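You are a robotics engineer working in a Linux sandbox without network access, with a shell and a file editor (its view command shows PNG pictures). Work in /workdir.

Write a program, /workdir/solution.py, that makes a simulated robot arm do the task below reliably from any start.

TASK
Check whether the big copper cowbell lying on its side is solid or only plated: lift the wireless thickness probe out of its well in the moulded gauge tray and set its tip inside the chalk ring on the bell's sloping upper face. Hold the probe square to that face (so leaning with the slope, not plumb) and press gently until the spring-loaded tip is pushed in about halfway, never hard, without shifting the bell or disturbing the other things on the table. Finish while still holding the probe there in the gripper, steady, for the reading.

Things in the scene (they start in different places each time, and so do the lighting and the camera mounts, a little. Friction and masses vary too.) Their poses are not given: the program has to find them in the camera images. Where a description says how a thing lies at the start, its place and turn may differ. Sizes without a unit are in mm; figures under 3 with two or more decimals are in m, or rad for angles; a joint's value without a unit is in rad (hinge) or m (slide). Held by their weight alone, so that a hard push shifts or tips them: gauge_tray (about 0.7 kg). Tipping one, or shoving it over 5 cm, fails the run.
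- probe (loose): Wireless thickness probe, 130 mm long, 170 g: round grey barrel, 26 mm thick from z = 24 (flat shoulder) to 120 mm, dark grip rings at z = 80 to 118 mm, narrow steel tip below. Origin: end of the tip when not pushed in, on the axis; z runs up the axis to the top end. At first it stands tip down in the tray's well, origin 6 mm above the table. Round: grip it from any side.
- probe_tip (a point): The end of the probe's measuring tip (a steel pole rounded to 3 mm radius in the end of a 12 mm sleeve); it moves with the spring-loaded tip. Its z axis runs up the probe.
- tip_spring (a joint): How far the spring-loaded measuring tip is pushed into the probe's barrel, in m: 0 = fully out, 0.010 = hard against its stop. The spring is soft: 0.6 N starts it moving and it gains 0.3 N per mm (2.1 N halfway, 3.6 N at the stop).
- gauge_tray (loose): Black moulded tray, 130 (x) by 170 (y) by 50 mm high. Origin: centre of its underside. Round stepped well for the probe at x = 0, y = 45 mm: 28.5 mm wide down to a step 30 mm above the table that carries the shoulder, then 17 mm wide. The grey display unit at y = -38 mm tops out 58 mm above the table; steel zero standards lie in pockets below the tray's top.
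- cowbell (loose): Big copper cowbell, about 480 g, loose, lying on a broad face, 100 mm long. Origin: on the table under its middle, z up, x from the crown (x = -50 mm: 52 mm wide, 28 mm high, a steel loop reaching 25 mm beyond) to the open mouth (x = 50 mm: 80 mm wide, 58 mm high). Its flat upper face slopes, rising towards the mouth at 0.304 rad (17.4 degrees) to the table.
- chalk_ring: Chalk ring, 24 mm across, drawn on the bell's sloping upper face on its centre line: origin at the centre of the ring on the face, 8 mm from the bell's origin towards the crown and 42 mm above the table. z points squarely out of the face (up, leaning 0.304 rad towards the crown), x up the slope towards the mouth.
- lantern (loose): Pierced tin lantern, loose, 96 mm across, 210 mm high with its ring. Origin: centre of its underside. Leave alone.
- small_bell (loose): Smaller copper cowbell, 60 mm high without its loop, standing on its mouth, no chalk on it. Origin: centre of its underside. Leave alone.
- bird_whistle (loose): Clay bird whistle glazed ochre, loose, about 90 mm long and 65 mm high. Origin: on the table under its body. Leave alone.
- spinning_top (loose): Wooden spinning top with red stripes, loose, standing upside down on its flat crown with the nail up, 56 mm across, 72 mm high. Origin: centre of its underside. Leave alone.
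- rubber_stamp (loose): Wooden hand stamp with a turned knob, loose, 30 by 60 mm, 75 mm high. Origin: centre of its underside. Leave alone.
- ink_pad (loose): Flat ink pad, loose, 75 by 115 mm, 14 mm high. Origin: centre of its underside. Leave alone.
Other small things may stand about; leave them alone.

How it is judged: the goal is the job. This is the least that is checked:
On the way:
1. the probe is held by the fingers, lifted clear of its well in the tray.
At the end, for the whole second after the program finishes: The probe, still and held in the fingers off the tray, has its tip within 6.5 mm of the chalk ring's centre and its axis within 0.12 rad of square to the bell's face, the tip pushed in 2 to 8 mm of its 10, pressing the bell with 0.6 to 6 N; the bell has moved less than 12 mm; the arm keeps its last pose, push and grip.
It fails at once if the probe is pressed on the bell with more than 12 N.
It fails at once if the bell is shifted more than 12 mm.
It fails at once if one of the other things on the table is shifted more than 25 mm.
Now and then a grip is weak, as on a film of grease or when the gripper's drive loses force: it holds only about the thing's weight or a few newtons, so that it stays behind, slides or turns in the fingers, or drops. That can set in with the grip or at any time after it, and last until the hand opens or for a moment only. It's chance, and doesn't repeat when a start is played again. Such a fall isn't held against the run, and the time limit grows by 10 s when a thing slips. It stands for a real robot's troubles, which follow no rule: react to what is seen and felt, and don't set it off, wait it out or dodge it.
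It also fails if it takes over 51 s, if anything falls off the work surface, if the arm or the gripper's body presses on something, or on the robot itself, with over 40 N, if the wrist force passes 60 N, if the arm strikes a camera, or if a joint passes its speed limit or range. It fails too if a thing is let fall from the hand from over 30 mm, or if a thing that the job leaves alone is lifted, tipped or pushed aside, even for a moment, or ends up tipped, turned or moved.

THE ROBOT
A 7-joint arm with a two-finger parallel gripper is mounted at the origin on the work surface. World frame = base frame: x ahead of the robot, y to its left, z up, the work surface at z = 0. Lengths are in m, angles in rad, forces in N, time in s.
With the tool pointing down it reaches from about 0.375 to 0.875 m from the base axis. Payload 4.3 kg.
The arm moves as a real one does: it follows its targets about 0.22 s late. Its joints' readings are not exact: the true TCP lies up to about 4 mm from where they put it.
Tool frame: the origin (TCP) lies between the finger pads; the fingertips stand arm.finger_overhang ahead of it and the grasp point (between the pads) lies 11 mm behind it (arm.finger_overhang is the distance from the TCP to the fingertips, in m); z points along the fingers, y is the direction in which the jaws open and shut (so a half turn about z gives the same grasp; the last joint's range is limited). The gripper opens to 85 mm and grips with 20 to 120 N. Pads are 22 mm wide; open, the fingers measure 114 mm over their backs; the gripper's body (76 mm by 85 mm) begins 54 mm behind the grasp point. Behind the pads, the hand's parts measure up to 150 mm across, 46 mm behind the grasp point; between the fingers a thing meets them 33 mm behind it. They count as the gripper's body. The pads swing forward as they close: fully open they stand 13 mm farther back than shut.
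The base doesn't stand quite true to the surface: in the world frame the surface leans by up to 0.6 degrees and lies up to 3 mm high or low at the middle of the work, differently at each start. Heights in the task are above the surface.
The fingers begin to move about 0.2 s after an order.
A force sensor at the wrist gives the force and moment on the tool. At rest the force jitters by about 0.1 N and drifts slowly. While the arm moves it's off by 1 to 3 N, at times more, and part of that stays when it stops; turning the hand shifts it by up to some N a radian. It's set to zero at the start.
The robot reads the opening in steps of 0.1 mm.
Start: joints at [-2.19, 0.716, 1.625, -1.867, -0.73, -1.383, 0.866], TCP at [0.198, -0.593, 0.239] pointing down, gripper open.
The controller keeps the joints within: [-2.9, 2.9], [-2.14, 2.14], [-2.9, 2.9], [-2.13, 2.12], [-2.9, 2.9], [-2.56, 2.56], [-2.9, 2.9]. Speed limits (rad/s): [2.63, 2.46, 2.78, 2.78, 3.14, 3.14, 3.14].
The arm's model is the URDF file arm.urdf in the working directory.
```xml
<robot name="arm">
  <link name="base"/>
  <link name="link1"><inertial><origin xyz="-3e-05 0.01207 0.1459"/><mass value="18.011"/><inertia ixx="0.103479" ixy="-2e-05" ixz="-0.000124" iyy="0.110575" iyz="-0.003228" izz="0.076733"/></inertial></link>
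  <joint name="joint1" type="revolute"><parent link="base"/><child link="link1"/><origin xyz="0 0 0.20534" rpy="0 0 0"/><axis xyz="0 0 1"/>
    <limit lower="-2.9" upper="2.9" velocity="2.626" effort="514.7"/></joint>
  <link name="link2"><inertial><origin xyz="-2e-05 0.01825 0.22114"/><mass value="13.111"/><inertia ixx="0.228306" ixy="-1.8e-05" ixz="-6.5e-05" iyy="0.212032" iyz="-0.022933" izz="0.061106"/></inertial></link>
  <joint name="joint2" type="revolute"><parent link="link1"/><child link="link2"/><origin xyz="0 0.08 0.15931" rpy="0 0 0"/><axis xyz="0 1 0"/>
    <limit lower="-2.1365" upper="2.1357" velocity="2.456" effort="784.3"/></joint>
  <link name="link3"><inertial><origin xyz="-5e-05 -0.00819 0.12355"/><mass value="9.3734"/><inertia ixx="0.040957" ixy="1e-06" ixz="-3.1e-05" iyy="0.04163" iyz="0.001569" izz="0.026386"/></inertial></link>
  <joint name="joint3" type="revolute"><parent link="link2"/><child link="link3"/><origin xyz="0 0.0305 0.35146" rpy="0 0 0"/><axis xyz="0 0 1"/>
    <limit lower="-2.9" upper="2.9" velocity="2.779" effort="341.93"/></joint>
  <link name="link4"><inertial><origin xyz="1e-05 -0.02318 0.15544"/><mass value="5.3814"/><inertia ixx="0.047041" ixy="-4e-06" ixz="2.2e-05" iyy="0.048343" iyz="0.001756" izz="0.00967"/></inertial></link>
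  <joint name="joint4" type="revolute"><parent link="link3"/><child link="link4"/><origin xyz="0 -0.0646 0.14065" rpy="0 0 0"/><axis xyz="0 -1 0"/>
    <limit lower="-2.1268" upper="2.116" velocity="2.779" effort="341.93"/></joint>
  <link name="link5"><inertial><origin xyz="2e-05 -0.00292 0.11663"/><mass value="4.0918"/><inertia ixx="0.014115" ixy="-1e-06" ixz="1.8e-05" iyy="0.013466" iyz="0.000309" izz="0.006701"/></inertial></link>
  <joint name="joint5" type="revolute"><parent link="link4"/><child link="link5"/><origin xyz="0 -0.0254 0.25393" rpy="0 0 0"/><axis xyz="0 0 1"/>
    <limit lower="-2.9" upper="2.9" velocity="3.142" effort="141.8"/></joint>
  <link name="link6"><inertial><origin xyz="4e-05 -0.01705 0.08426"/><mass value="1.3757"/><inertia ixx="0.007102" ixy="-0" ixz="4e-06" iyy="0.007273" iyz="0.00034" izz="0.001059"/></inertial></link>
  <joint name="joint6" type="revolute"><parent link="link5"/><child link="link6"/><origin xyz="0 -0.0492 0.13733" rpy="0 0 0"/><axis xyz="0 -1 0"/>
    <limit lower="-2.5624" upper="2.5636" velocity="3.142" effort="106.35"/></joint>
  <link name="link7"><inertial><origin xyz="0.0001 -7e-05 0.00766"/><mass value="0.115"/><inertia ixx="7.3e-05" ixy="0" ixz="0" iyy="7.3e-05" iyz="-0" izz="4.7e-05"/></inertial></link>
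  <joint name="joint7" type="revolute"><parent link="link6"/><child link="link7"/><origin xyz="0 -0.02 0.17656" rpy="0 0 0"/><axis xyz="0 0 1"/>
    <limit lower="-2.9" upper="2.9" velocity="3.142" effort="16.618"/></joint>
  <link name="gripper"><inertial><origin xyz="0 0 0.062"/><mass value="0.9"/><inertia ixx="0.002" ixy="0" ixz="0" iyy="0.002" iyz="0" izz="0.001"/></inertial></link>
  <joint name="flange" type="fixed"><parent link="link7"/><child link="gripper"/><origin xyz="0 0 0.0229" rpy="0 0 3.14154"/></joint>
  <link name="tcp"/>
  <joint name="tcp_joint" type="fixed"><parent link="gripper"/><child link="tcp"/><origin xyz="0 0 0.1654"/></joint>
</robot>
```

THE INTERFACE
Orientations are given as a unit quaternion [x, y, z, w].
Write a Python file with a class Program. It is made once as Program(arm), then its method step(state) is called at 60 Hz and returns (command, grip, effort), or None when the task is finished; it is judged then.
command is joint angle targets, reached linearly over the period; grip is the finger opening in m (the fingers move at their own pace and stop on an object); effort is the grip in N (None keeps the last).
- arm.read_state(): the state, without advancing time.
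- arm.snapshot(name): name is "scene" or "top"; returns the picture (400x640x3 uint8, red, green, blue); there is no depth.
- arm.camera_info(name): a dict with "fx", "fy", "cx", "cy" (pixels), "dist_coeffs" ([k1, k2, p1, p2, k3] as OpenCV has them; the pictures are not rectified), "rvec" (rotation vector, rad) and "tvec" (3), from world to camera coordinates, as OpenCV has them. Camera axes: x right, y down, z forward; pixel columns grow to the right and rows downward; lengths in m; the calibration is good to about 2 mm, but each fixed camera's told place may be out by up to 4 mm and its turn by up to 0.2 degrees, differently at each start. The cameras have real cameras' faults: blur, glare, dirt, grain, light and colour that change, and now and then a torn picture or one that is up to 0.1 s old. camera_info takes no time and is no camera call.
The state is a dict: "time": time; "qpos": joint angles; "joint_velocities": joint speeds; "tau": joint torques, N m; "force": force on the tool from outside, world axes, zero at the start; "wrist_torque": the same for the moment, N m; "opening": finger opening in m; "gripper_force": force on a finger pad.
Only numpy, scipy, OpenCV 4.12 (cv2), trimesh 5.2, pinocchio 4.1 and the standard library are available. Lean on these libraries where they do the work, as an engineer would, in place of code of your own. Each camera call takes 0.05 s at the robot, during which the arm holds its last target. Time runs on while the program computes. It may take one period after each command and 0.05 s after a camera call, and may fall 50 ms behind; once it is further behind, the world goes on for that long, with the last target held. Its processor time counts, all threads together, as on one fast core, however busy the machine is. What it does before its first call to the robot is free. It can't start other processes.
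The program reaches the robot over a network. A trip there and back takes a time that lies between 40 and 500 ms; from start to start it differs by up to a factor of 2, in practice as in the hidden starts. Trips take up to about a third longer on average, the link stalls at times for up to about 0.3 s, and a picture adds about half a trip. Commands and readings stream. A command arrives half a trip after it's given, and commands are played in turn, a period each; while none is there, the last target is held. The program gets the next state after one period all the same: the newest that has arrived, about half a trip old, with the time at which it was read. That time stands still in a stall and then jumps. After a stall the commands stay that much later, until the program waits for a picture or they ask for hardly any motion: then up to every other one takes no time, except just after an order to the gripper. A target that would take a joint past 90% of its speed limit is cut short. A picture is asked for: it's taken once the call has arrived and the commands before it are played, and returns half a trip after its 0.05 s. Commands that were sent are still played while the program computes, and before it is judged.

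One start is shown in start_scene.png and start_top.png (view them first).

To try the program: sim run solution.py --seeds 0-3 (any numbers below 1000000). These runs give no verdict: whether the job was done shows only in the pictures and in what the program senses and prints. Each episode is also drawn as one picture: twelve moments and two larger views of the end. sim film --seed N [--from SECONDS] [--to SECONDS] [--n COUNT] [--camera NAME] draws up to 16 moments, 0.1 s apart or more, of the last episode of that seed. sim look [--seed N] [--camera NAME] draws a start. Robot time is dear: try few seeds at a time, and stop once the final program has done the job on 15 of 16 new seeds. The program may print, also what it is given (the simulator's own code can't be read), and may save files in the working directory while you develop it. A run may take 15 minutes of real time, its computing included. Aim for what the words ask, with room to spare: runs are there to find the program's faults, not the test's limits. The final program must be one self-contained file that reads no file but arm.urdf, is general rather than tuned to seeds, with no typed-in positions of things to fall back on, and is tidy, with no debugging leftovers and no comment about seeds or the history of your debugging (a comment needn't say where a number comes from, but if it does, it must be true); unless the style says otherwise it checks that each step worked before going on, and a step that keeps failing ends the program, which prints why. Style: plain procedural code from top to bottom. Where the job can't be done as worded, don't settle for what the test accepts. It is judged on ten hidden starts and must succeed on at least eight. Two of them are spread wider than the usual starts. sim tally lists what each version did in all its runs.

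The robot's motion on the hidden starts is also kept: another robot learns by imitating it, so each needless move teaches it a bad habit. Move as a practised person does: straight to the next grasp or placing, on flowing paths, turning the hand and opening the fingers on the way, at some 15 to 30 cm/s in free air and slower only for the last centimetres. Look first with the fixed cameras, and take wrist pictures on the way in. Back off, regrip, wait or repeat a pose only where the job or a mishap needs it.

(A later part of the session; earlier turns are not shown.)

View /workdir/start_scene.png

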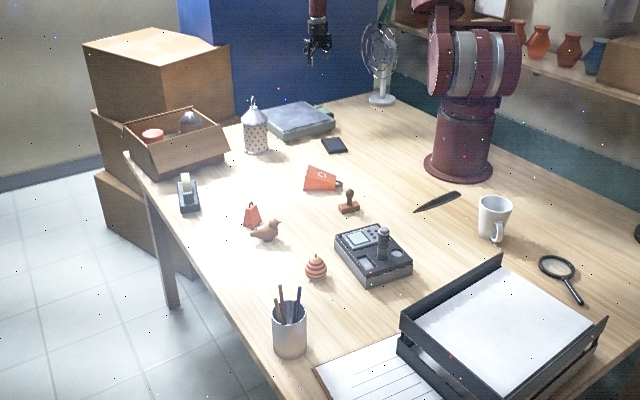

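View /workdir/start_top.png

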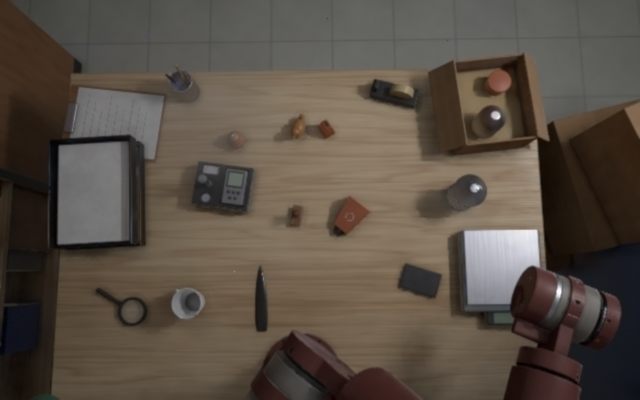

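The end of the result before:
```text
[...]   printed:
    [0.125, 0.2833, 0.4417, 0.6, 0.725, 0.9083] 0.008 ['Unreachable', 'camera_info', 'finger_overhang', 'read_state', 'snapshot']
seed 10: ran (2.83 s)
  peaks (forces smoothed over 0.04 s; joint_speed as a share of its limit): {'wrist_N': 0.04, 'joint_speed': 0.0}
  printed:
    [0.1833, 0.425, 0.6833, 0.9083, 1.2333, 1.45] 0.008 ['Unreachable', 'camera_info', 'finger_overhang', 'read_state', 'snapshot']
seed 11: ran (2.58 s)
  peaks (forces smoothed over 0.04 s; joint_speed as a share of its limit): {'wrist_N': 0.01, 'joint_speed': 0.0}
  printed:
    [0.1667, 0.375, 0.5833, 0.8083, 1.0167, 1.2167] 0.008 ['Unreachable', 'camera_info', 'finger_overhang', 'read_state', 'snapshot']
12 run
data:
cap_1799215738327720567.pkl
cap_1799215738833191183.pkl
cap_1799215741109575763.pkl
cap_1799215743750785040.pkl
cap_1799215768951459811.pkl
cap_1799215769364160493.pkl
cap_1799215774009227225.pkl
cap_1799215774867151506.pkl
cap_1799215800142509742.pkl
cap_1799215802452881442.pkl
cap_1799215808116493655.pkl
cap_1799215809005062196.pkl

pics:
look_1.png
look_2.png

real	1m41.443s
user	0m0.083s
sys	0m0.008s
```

```bash
cd /workdir; cat > dev/common.py <<'E'
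import numpy as np, pickle, glob, cv2
def load(pat='cap'):
    return [pickle.load(open(f,'rb')) for f in sorted(glob.glob('/workdir/data/%s_*.pkl'%pat))]
def save(n,im): cv2.imwrite('/workdir/pics/'+n+'.png',np.clip(im,0,255).astype(np.uint8)[...,::-1])
def grid(ims,c):
    ims=list(ims)
    while len(ims)%c: ims.append(ims[0]*0)
    return np.vstack([np.hstack(ims[i:i+c]) for i in range(0,len(ims),c)])
E
cat > dev/v1.py <<'E'
from common import *
D=load()
for d in D:
    for n in('scene','top'):
        i=d['info'][n];R=cv2.Rodrigues(i['rvec'])[0];print(n,(-R.T@i['tvec']).round(3),R[2].round(3),i['fx'],i['cx'],i['cy'],i['dist_coeffs'],end=' | ')
    print()
save('a',grid([cv2.resize(d['img']['top'][0][60:300,140:520],None,fx=1.5,fy=1.5,interpolation=cv2.INTER_CUBIC) for d in D],3))
save('b',grid([cv2.resize(d['img']['scene'][0][80:320,140:520],None,fx=1.5,fy=1.5,interpolation=cv2.INTER_CUBIC) for d in D],3))
E
cd dev; python v1.py
```

View /workdir/pics/a.png

View /workdir/pics/b.png

```text
scene [1.218 0.994 0.841] [-0.465 -0.711 -0.527] 493.69 316.42 177.2 [0. 0. 0. 0. 0.] | top [ 0.255 -0.069  1.632] [ 0.161 -0.011 -0.987] 530.62 319.5 199.5 [0. 0. 0. 0. 0.] | 
scene [1.209 0.974 0.802] [-0.484 -0.706 -0.517] 493.69 316.42 177.2 [0. 0. 0. 0. 0.] | top [ 0.262 -0.075  1.632] [ 0.154  0.    -0.988] 530.62 319.5 199.5 [0. 0. 0. 0. 0.] | 
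scene [1.21  0.981 0.842] [-0.464 -0.709 -0.531] 493.69 316.42 177.2 [0. 0. 0. 0. 0.] | top [ 0.255 -0.079  1.63 ] [ 0.147  0.01  -0.989] 530.62 319.5 199.5 [0. 0. 0. 0. 0.] | 
scene [1.2   0.99  0.854] [-0.468 -0.705 -0.533] 493.69 316.42 177.2 [0. 0. 0. 0. 0.] | top [ 0.263 -0.094  1.61 ] [ 0.156  0.004 -0.988] 530.62 319.5 199.5 [0. 0. 0. 0. 0.] | 
scene [1.221 1.011 0.829] [-0.486 -0.709 -0.511] 493.69 316.42 177.2 [0. 0. 0. 0. 0.] | top [ 0.258 -0.085  1.639] [ 0.158  0.009 -0.987] 530.62 319.5 199.5 [0. 0. 0. 0. 0.] | 
scene [1.205 0.975 0.84 ] [-0.463 -0.714 -0.525] 493.69 316.42 177.2 [0. 0. 0. 0. 0.] | top [ 0.257 -0.077  1.621] [ 0.153 -0.005 -0.988] 530.62 319.5 199.5 [0. 0. 0. 0. 0.] | 
scene [1.207 0.986 0.837] [-0.474 -0.706 -0.526] 493.69 316.42 177.2 [0. 0. 0. 0. 0.] | top [ 0.297 -0.092  1.626] [ 0.137  0.001 -0.991] 530.62 319.5 199.5 [0. 0. 0. 0. 0.] | 
scene [1.191 0.97  0.821] [-0.464 -0.716 -0.521] 493.69 316.42 177.2 [0. 0. 0. 0. 0.] | top [ 0.238 -0.097  1.614] [ 0.169  0.02  -0.985] 530.62 319.5 199.5 [0. 0. 0. 0. 0.] | 
scene [1.214 1.004 0.81 ] [-0.471 -0.724 -0.504] 493.69 316.42 177.2 [0. 0. 0. 0. 0.] | top [ 0.267 -0.071  1.635] [ 0.156 -0.007 -0.988] 530.62 319.5 199.5 [0. 0. 0. 0. 0.] | 
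scene [1.235 0.994 0.804] [-0.493 -0.718 -0.49 ] 493.69 316.42 177.2 [0. 0. 0. 0. 0.] | top [ 0.285 -0.064  1.625] [ 0.141 -0.019 -0.99 ] 530.62 319.5 199.5 [0. 0. 0. 0. 0.] | 
scene [1.192 1.014 0.828] [-0.465 -0.718 -0.518] 493.69 316.42 177.2 [0. 0. 0. 0. 0.] | top [ 0.249 -0.078  1.636] [ 0.16   0.007 -0.987] 530.62 319.5 199.5 [0. 0. 0. 0. 0.] | 
scene [1.209 0.995 0.831] [-0.46  -0.713 -0.529] 493.69 316.42 177.2 [0. 0. 0. 0. 0.] | top [ 0.295 -0.09   1.643] [ 0.121 -0.001 -0.993] 530.62 319.5 199.5 [0. 0. 0. 0. 0.] |
```

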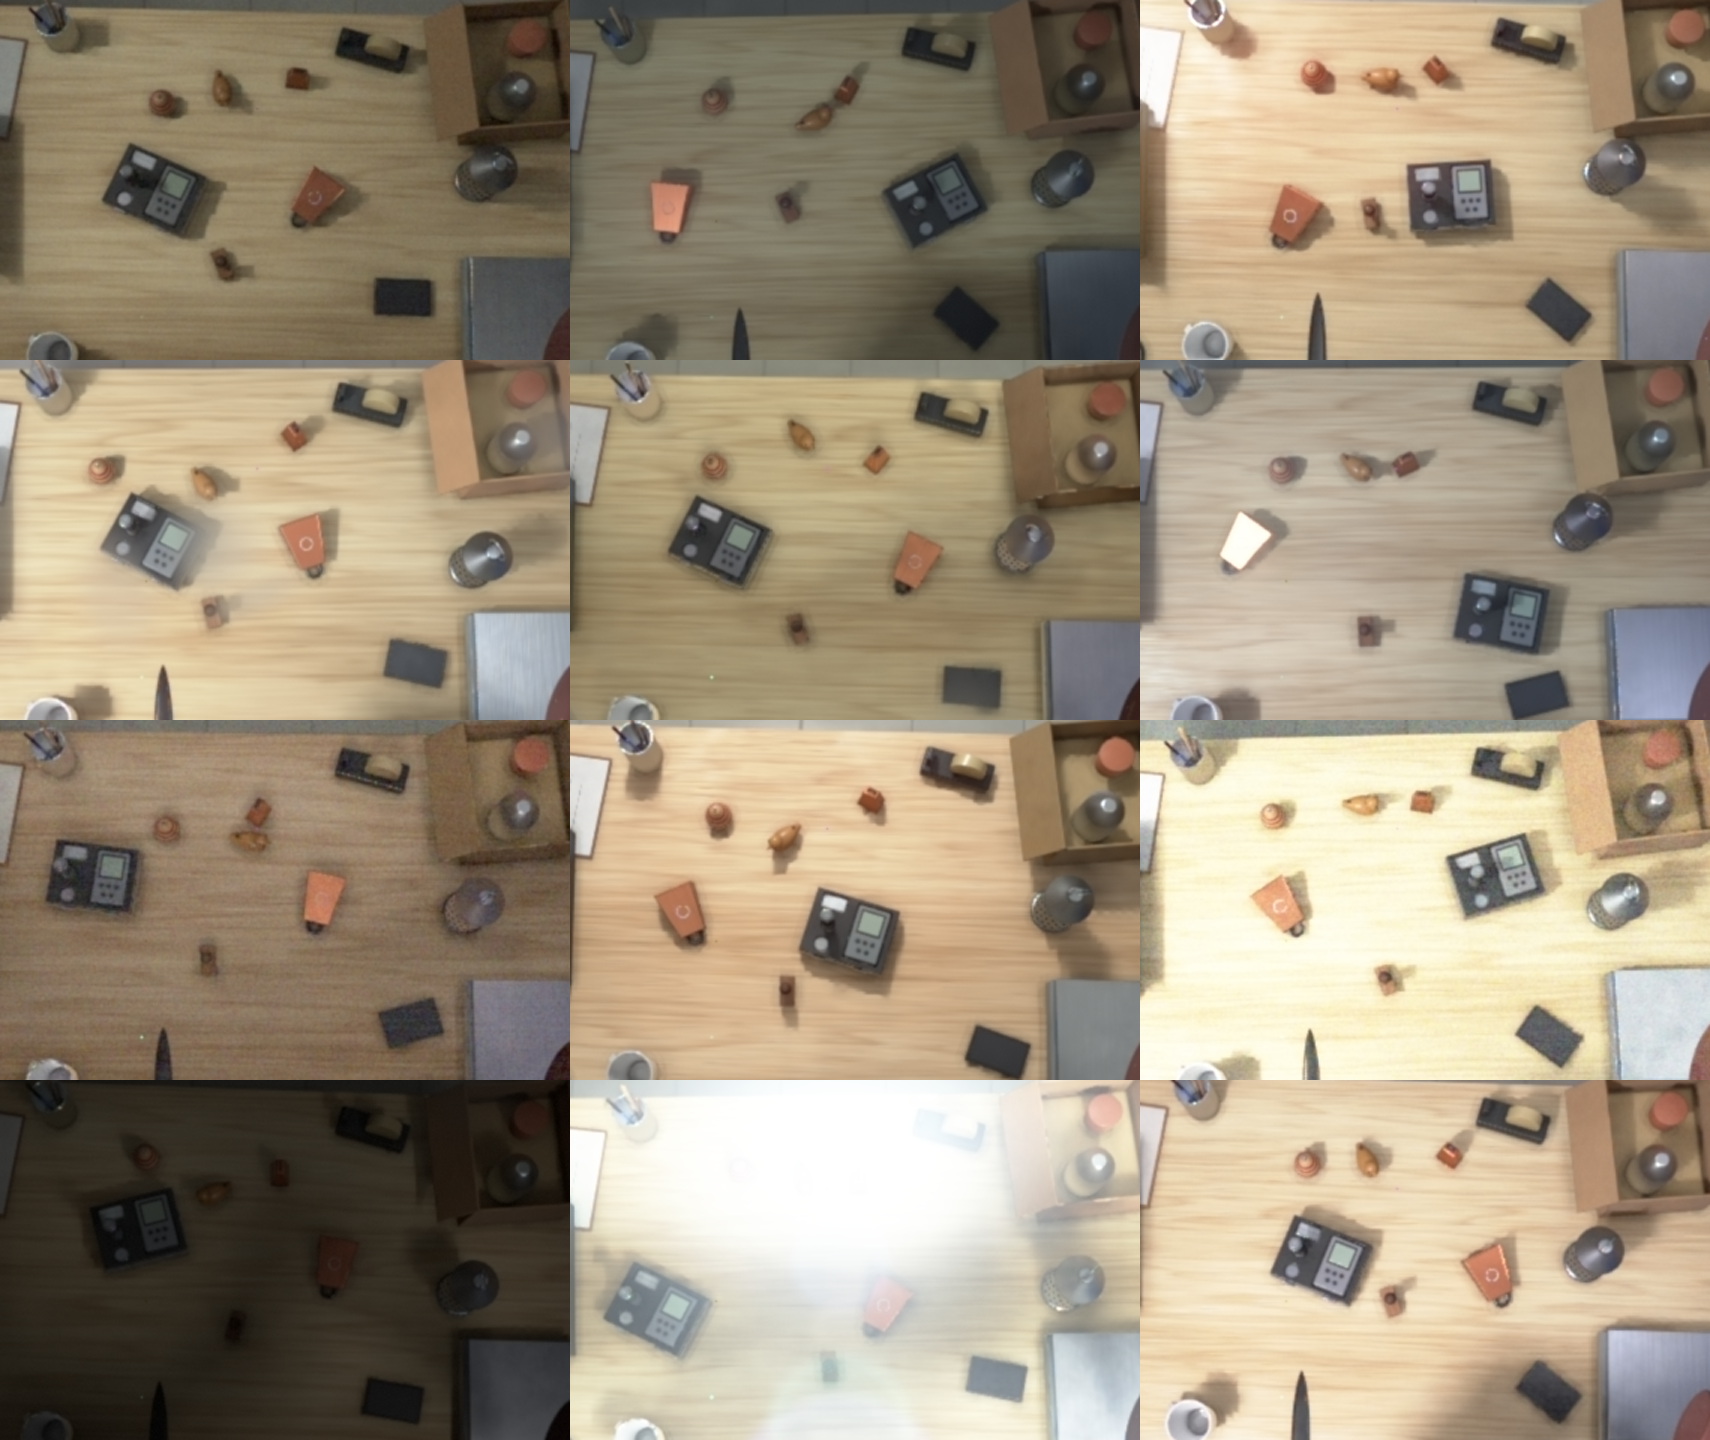

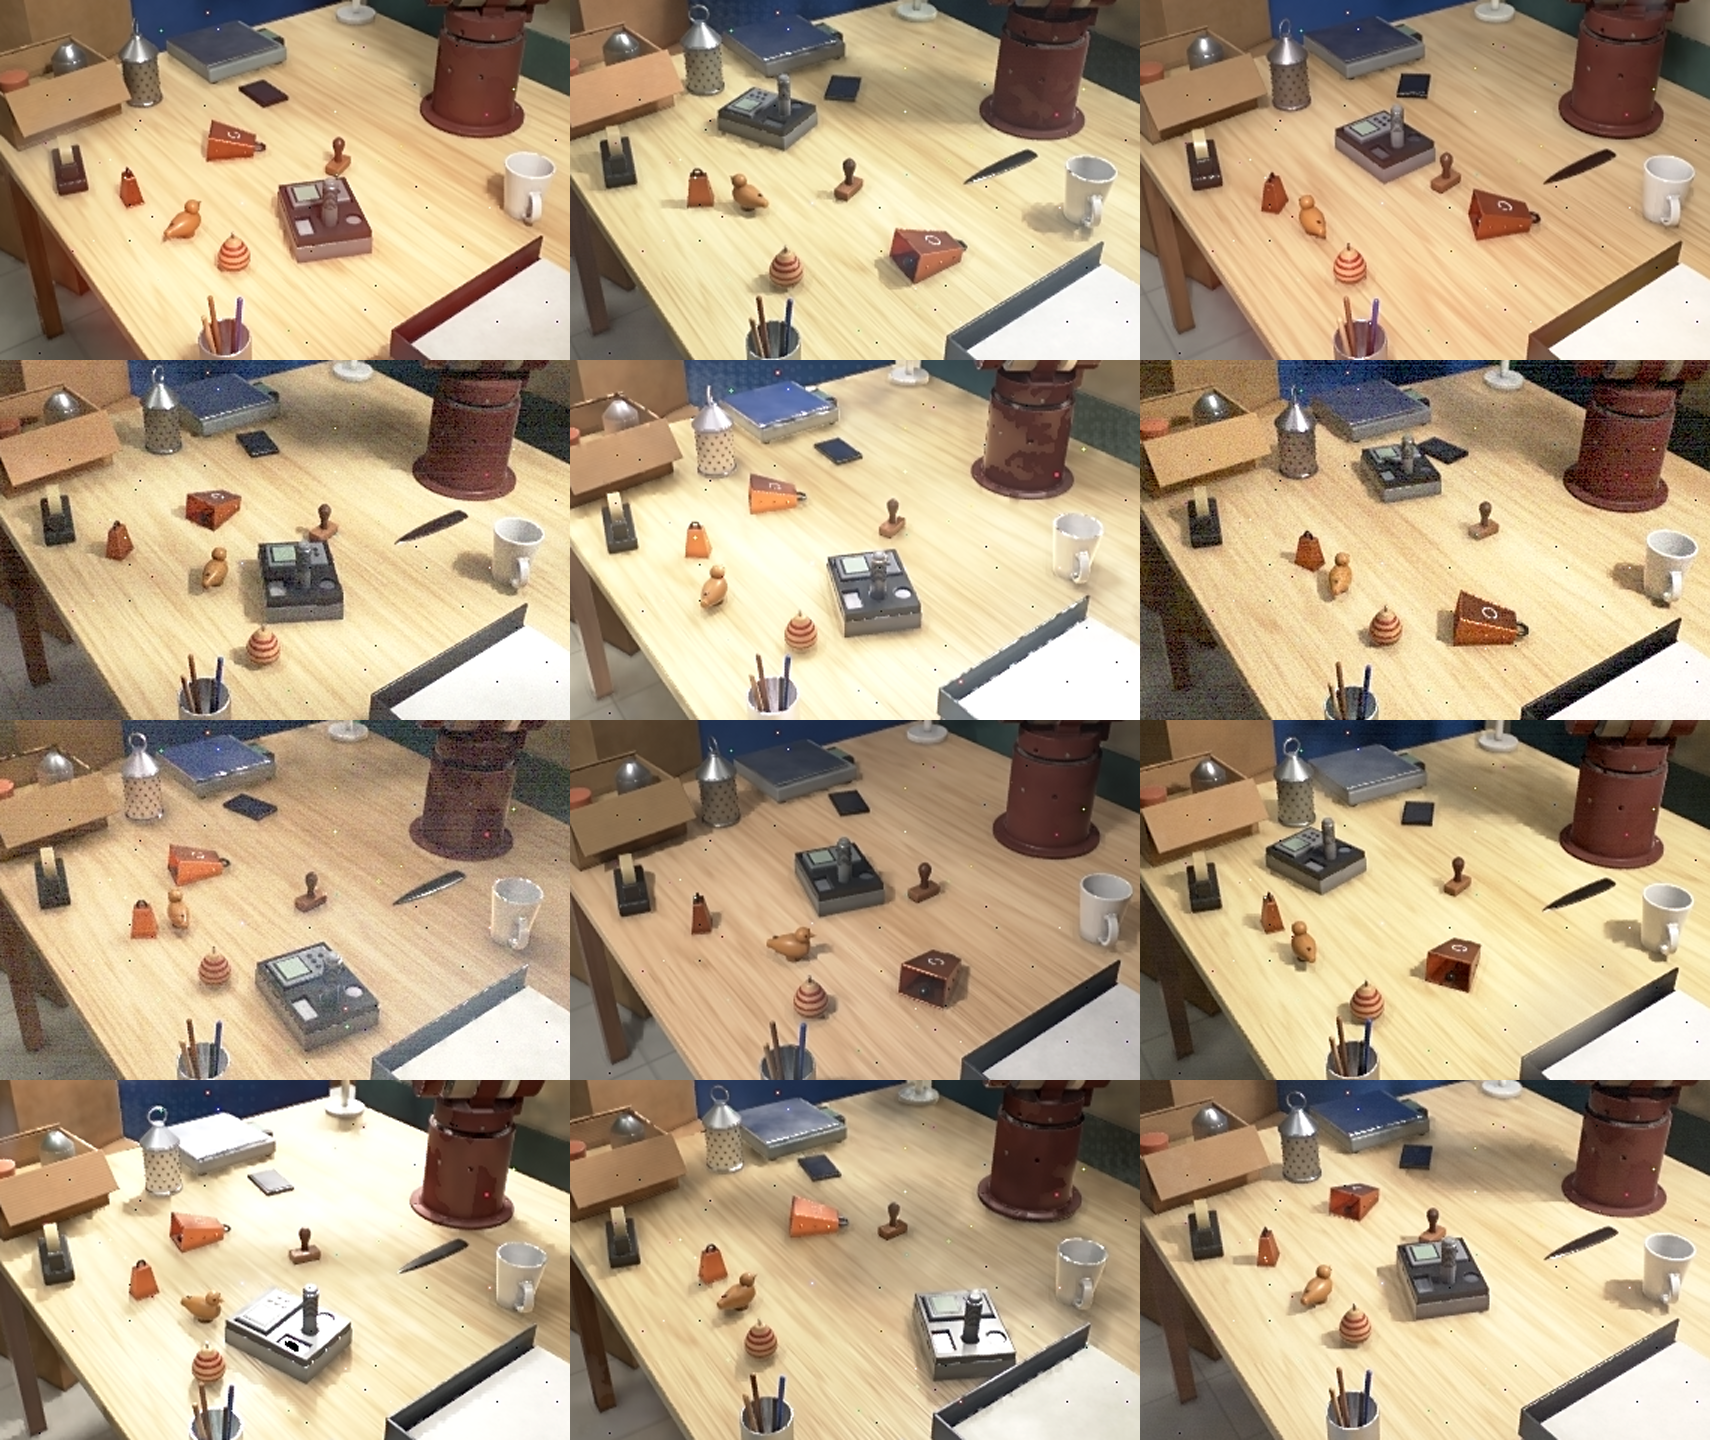

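```bash
cd /workdir/dev; cat > v2.py <<'E'
from common import *
D=load()
# rough pixel centres read off the montages
top_t=[(155,190),(935,198),(1452,197),(152,540),(720,542),(1503,612),(93,877),(850,932),(1497,875),(138,1228),(657,1308),(1322,1260)]
top_b=[(317,197),(671,208),(1295,215),(305,542),(916,562),(1245,540),(323,900),(683,912),(1280,905),(335,1265),(886,1303),(1490,1275)]
sc_t=[(325,220),(768,115),(1385,145),(300,580),(875,590),(1400,470),(318,995),(842,875),(1316,858),(290,1335),(965,1335),(1443,1278)]
sc_b=[(232,141),(925,255),(1500,213),(213,508),(775,494),(1487,618),(195,863),(932,978),(1454,965),(197,1230),(815,1217),(1353,1203)]
def crops(n,L,off,r,z):
    o=[]
    for d,(x,y) in zip(D,L):
        x=int(x%570/1.5+off[0]);y=int(y%360/1.5+off[1])
        im=np.mean(d['img'][n],0)[y-r:y+r,x-r:x+r]
        im=(im-im.min())/(im.max()-im.min())*255
        o.append(cv2.resize(im,None,fx=z,fy=z,interpolation=cv2.INTER_CUBIC))
    return grid(o,4)
save('a',crops('top',top_t,(140,60),42,5));save('b',crops('scene',sc_t,(140,80),48,5))
save('c',crops('top',top_b,(140,60),28,7));save('d',crops('scene',sc_b,(140,80),32,7))
E
python v2.py
```

View /workdir/pics/a.png

View /workdir/pics/b.png

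View /workdir/pics/c.png

View /workdir/pics/d.png

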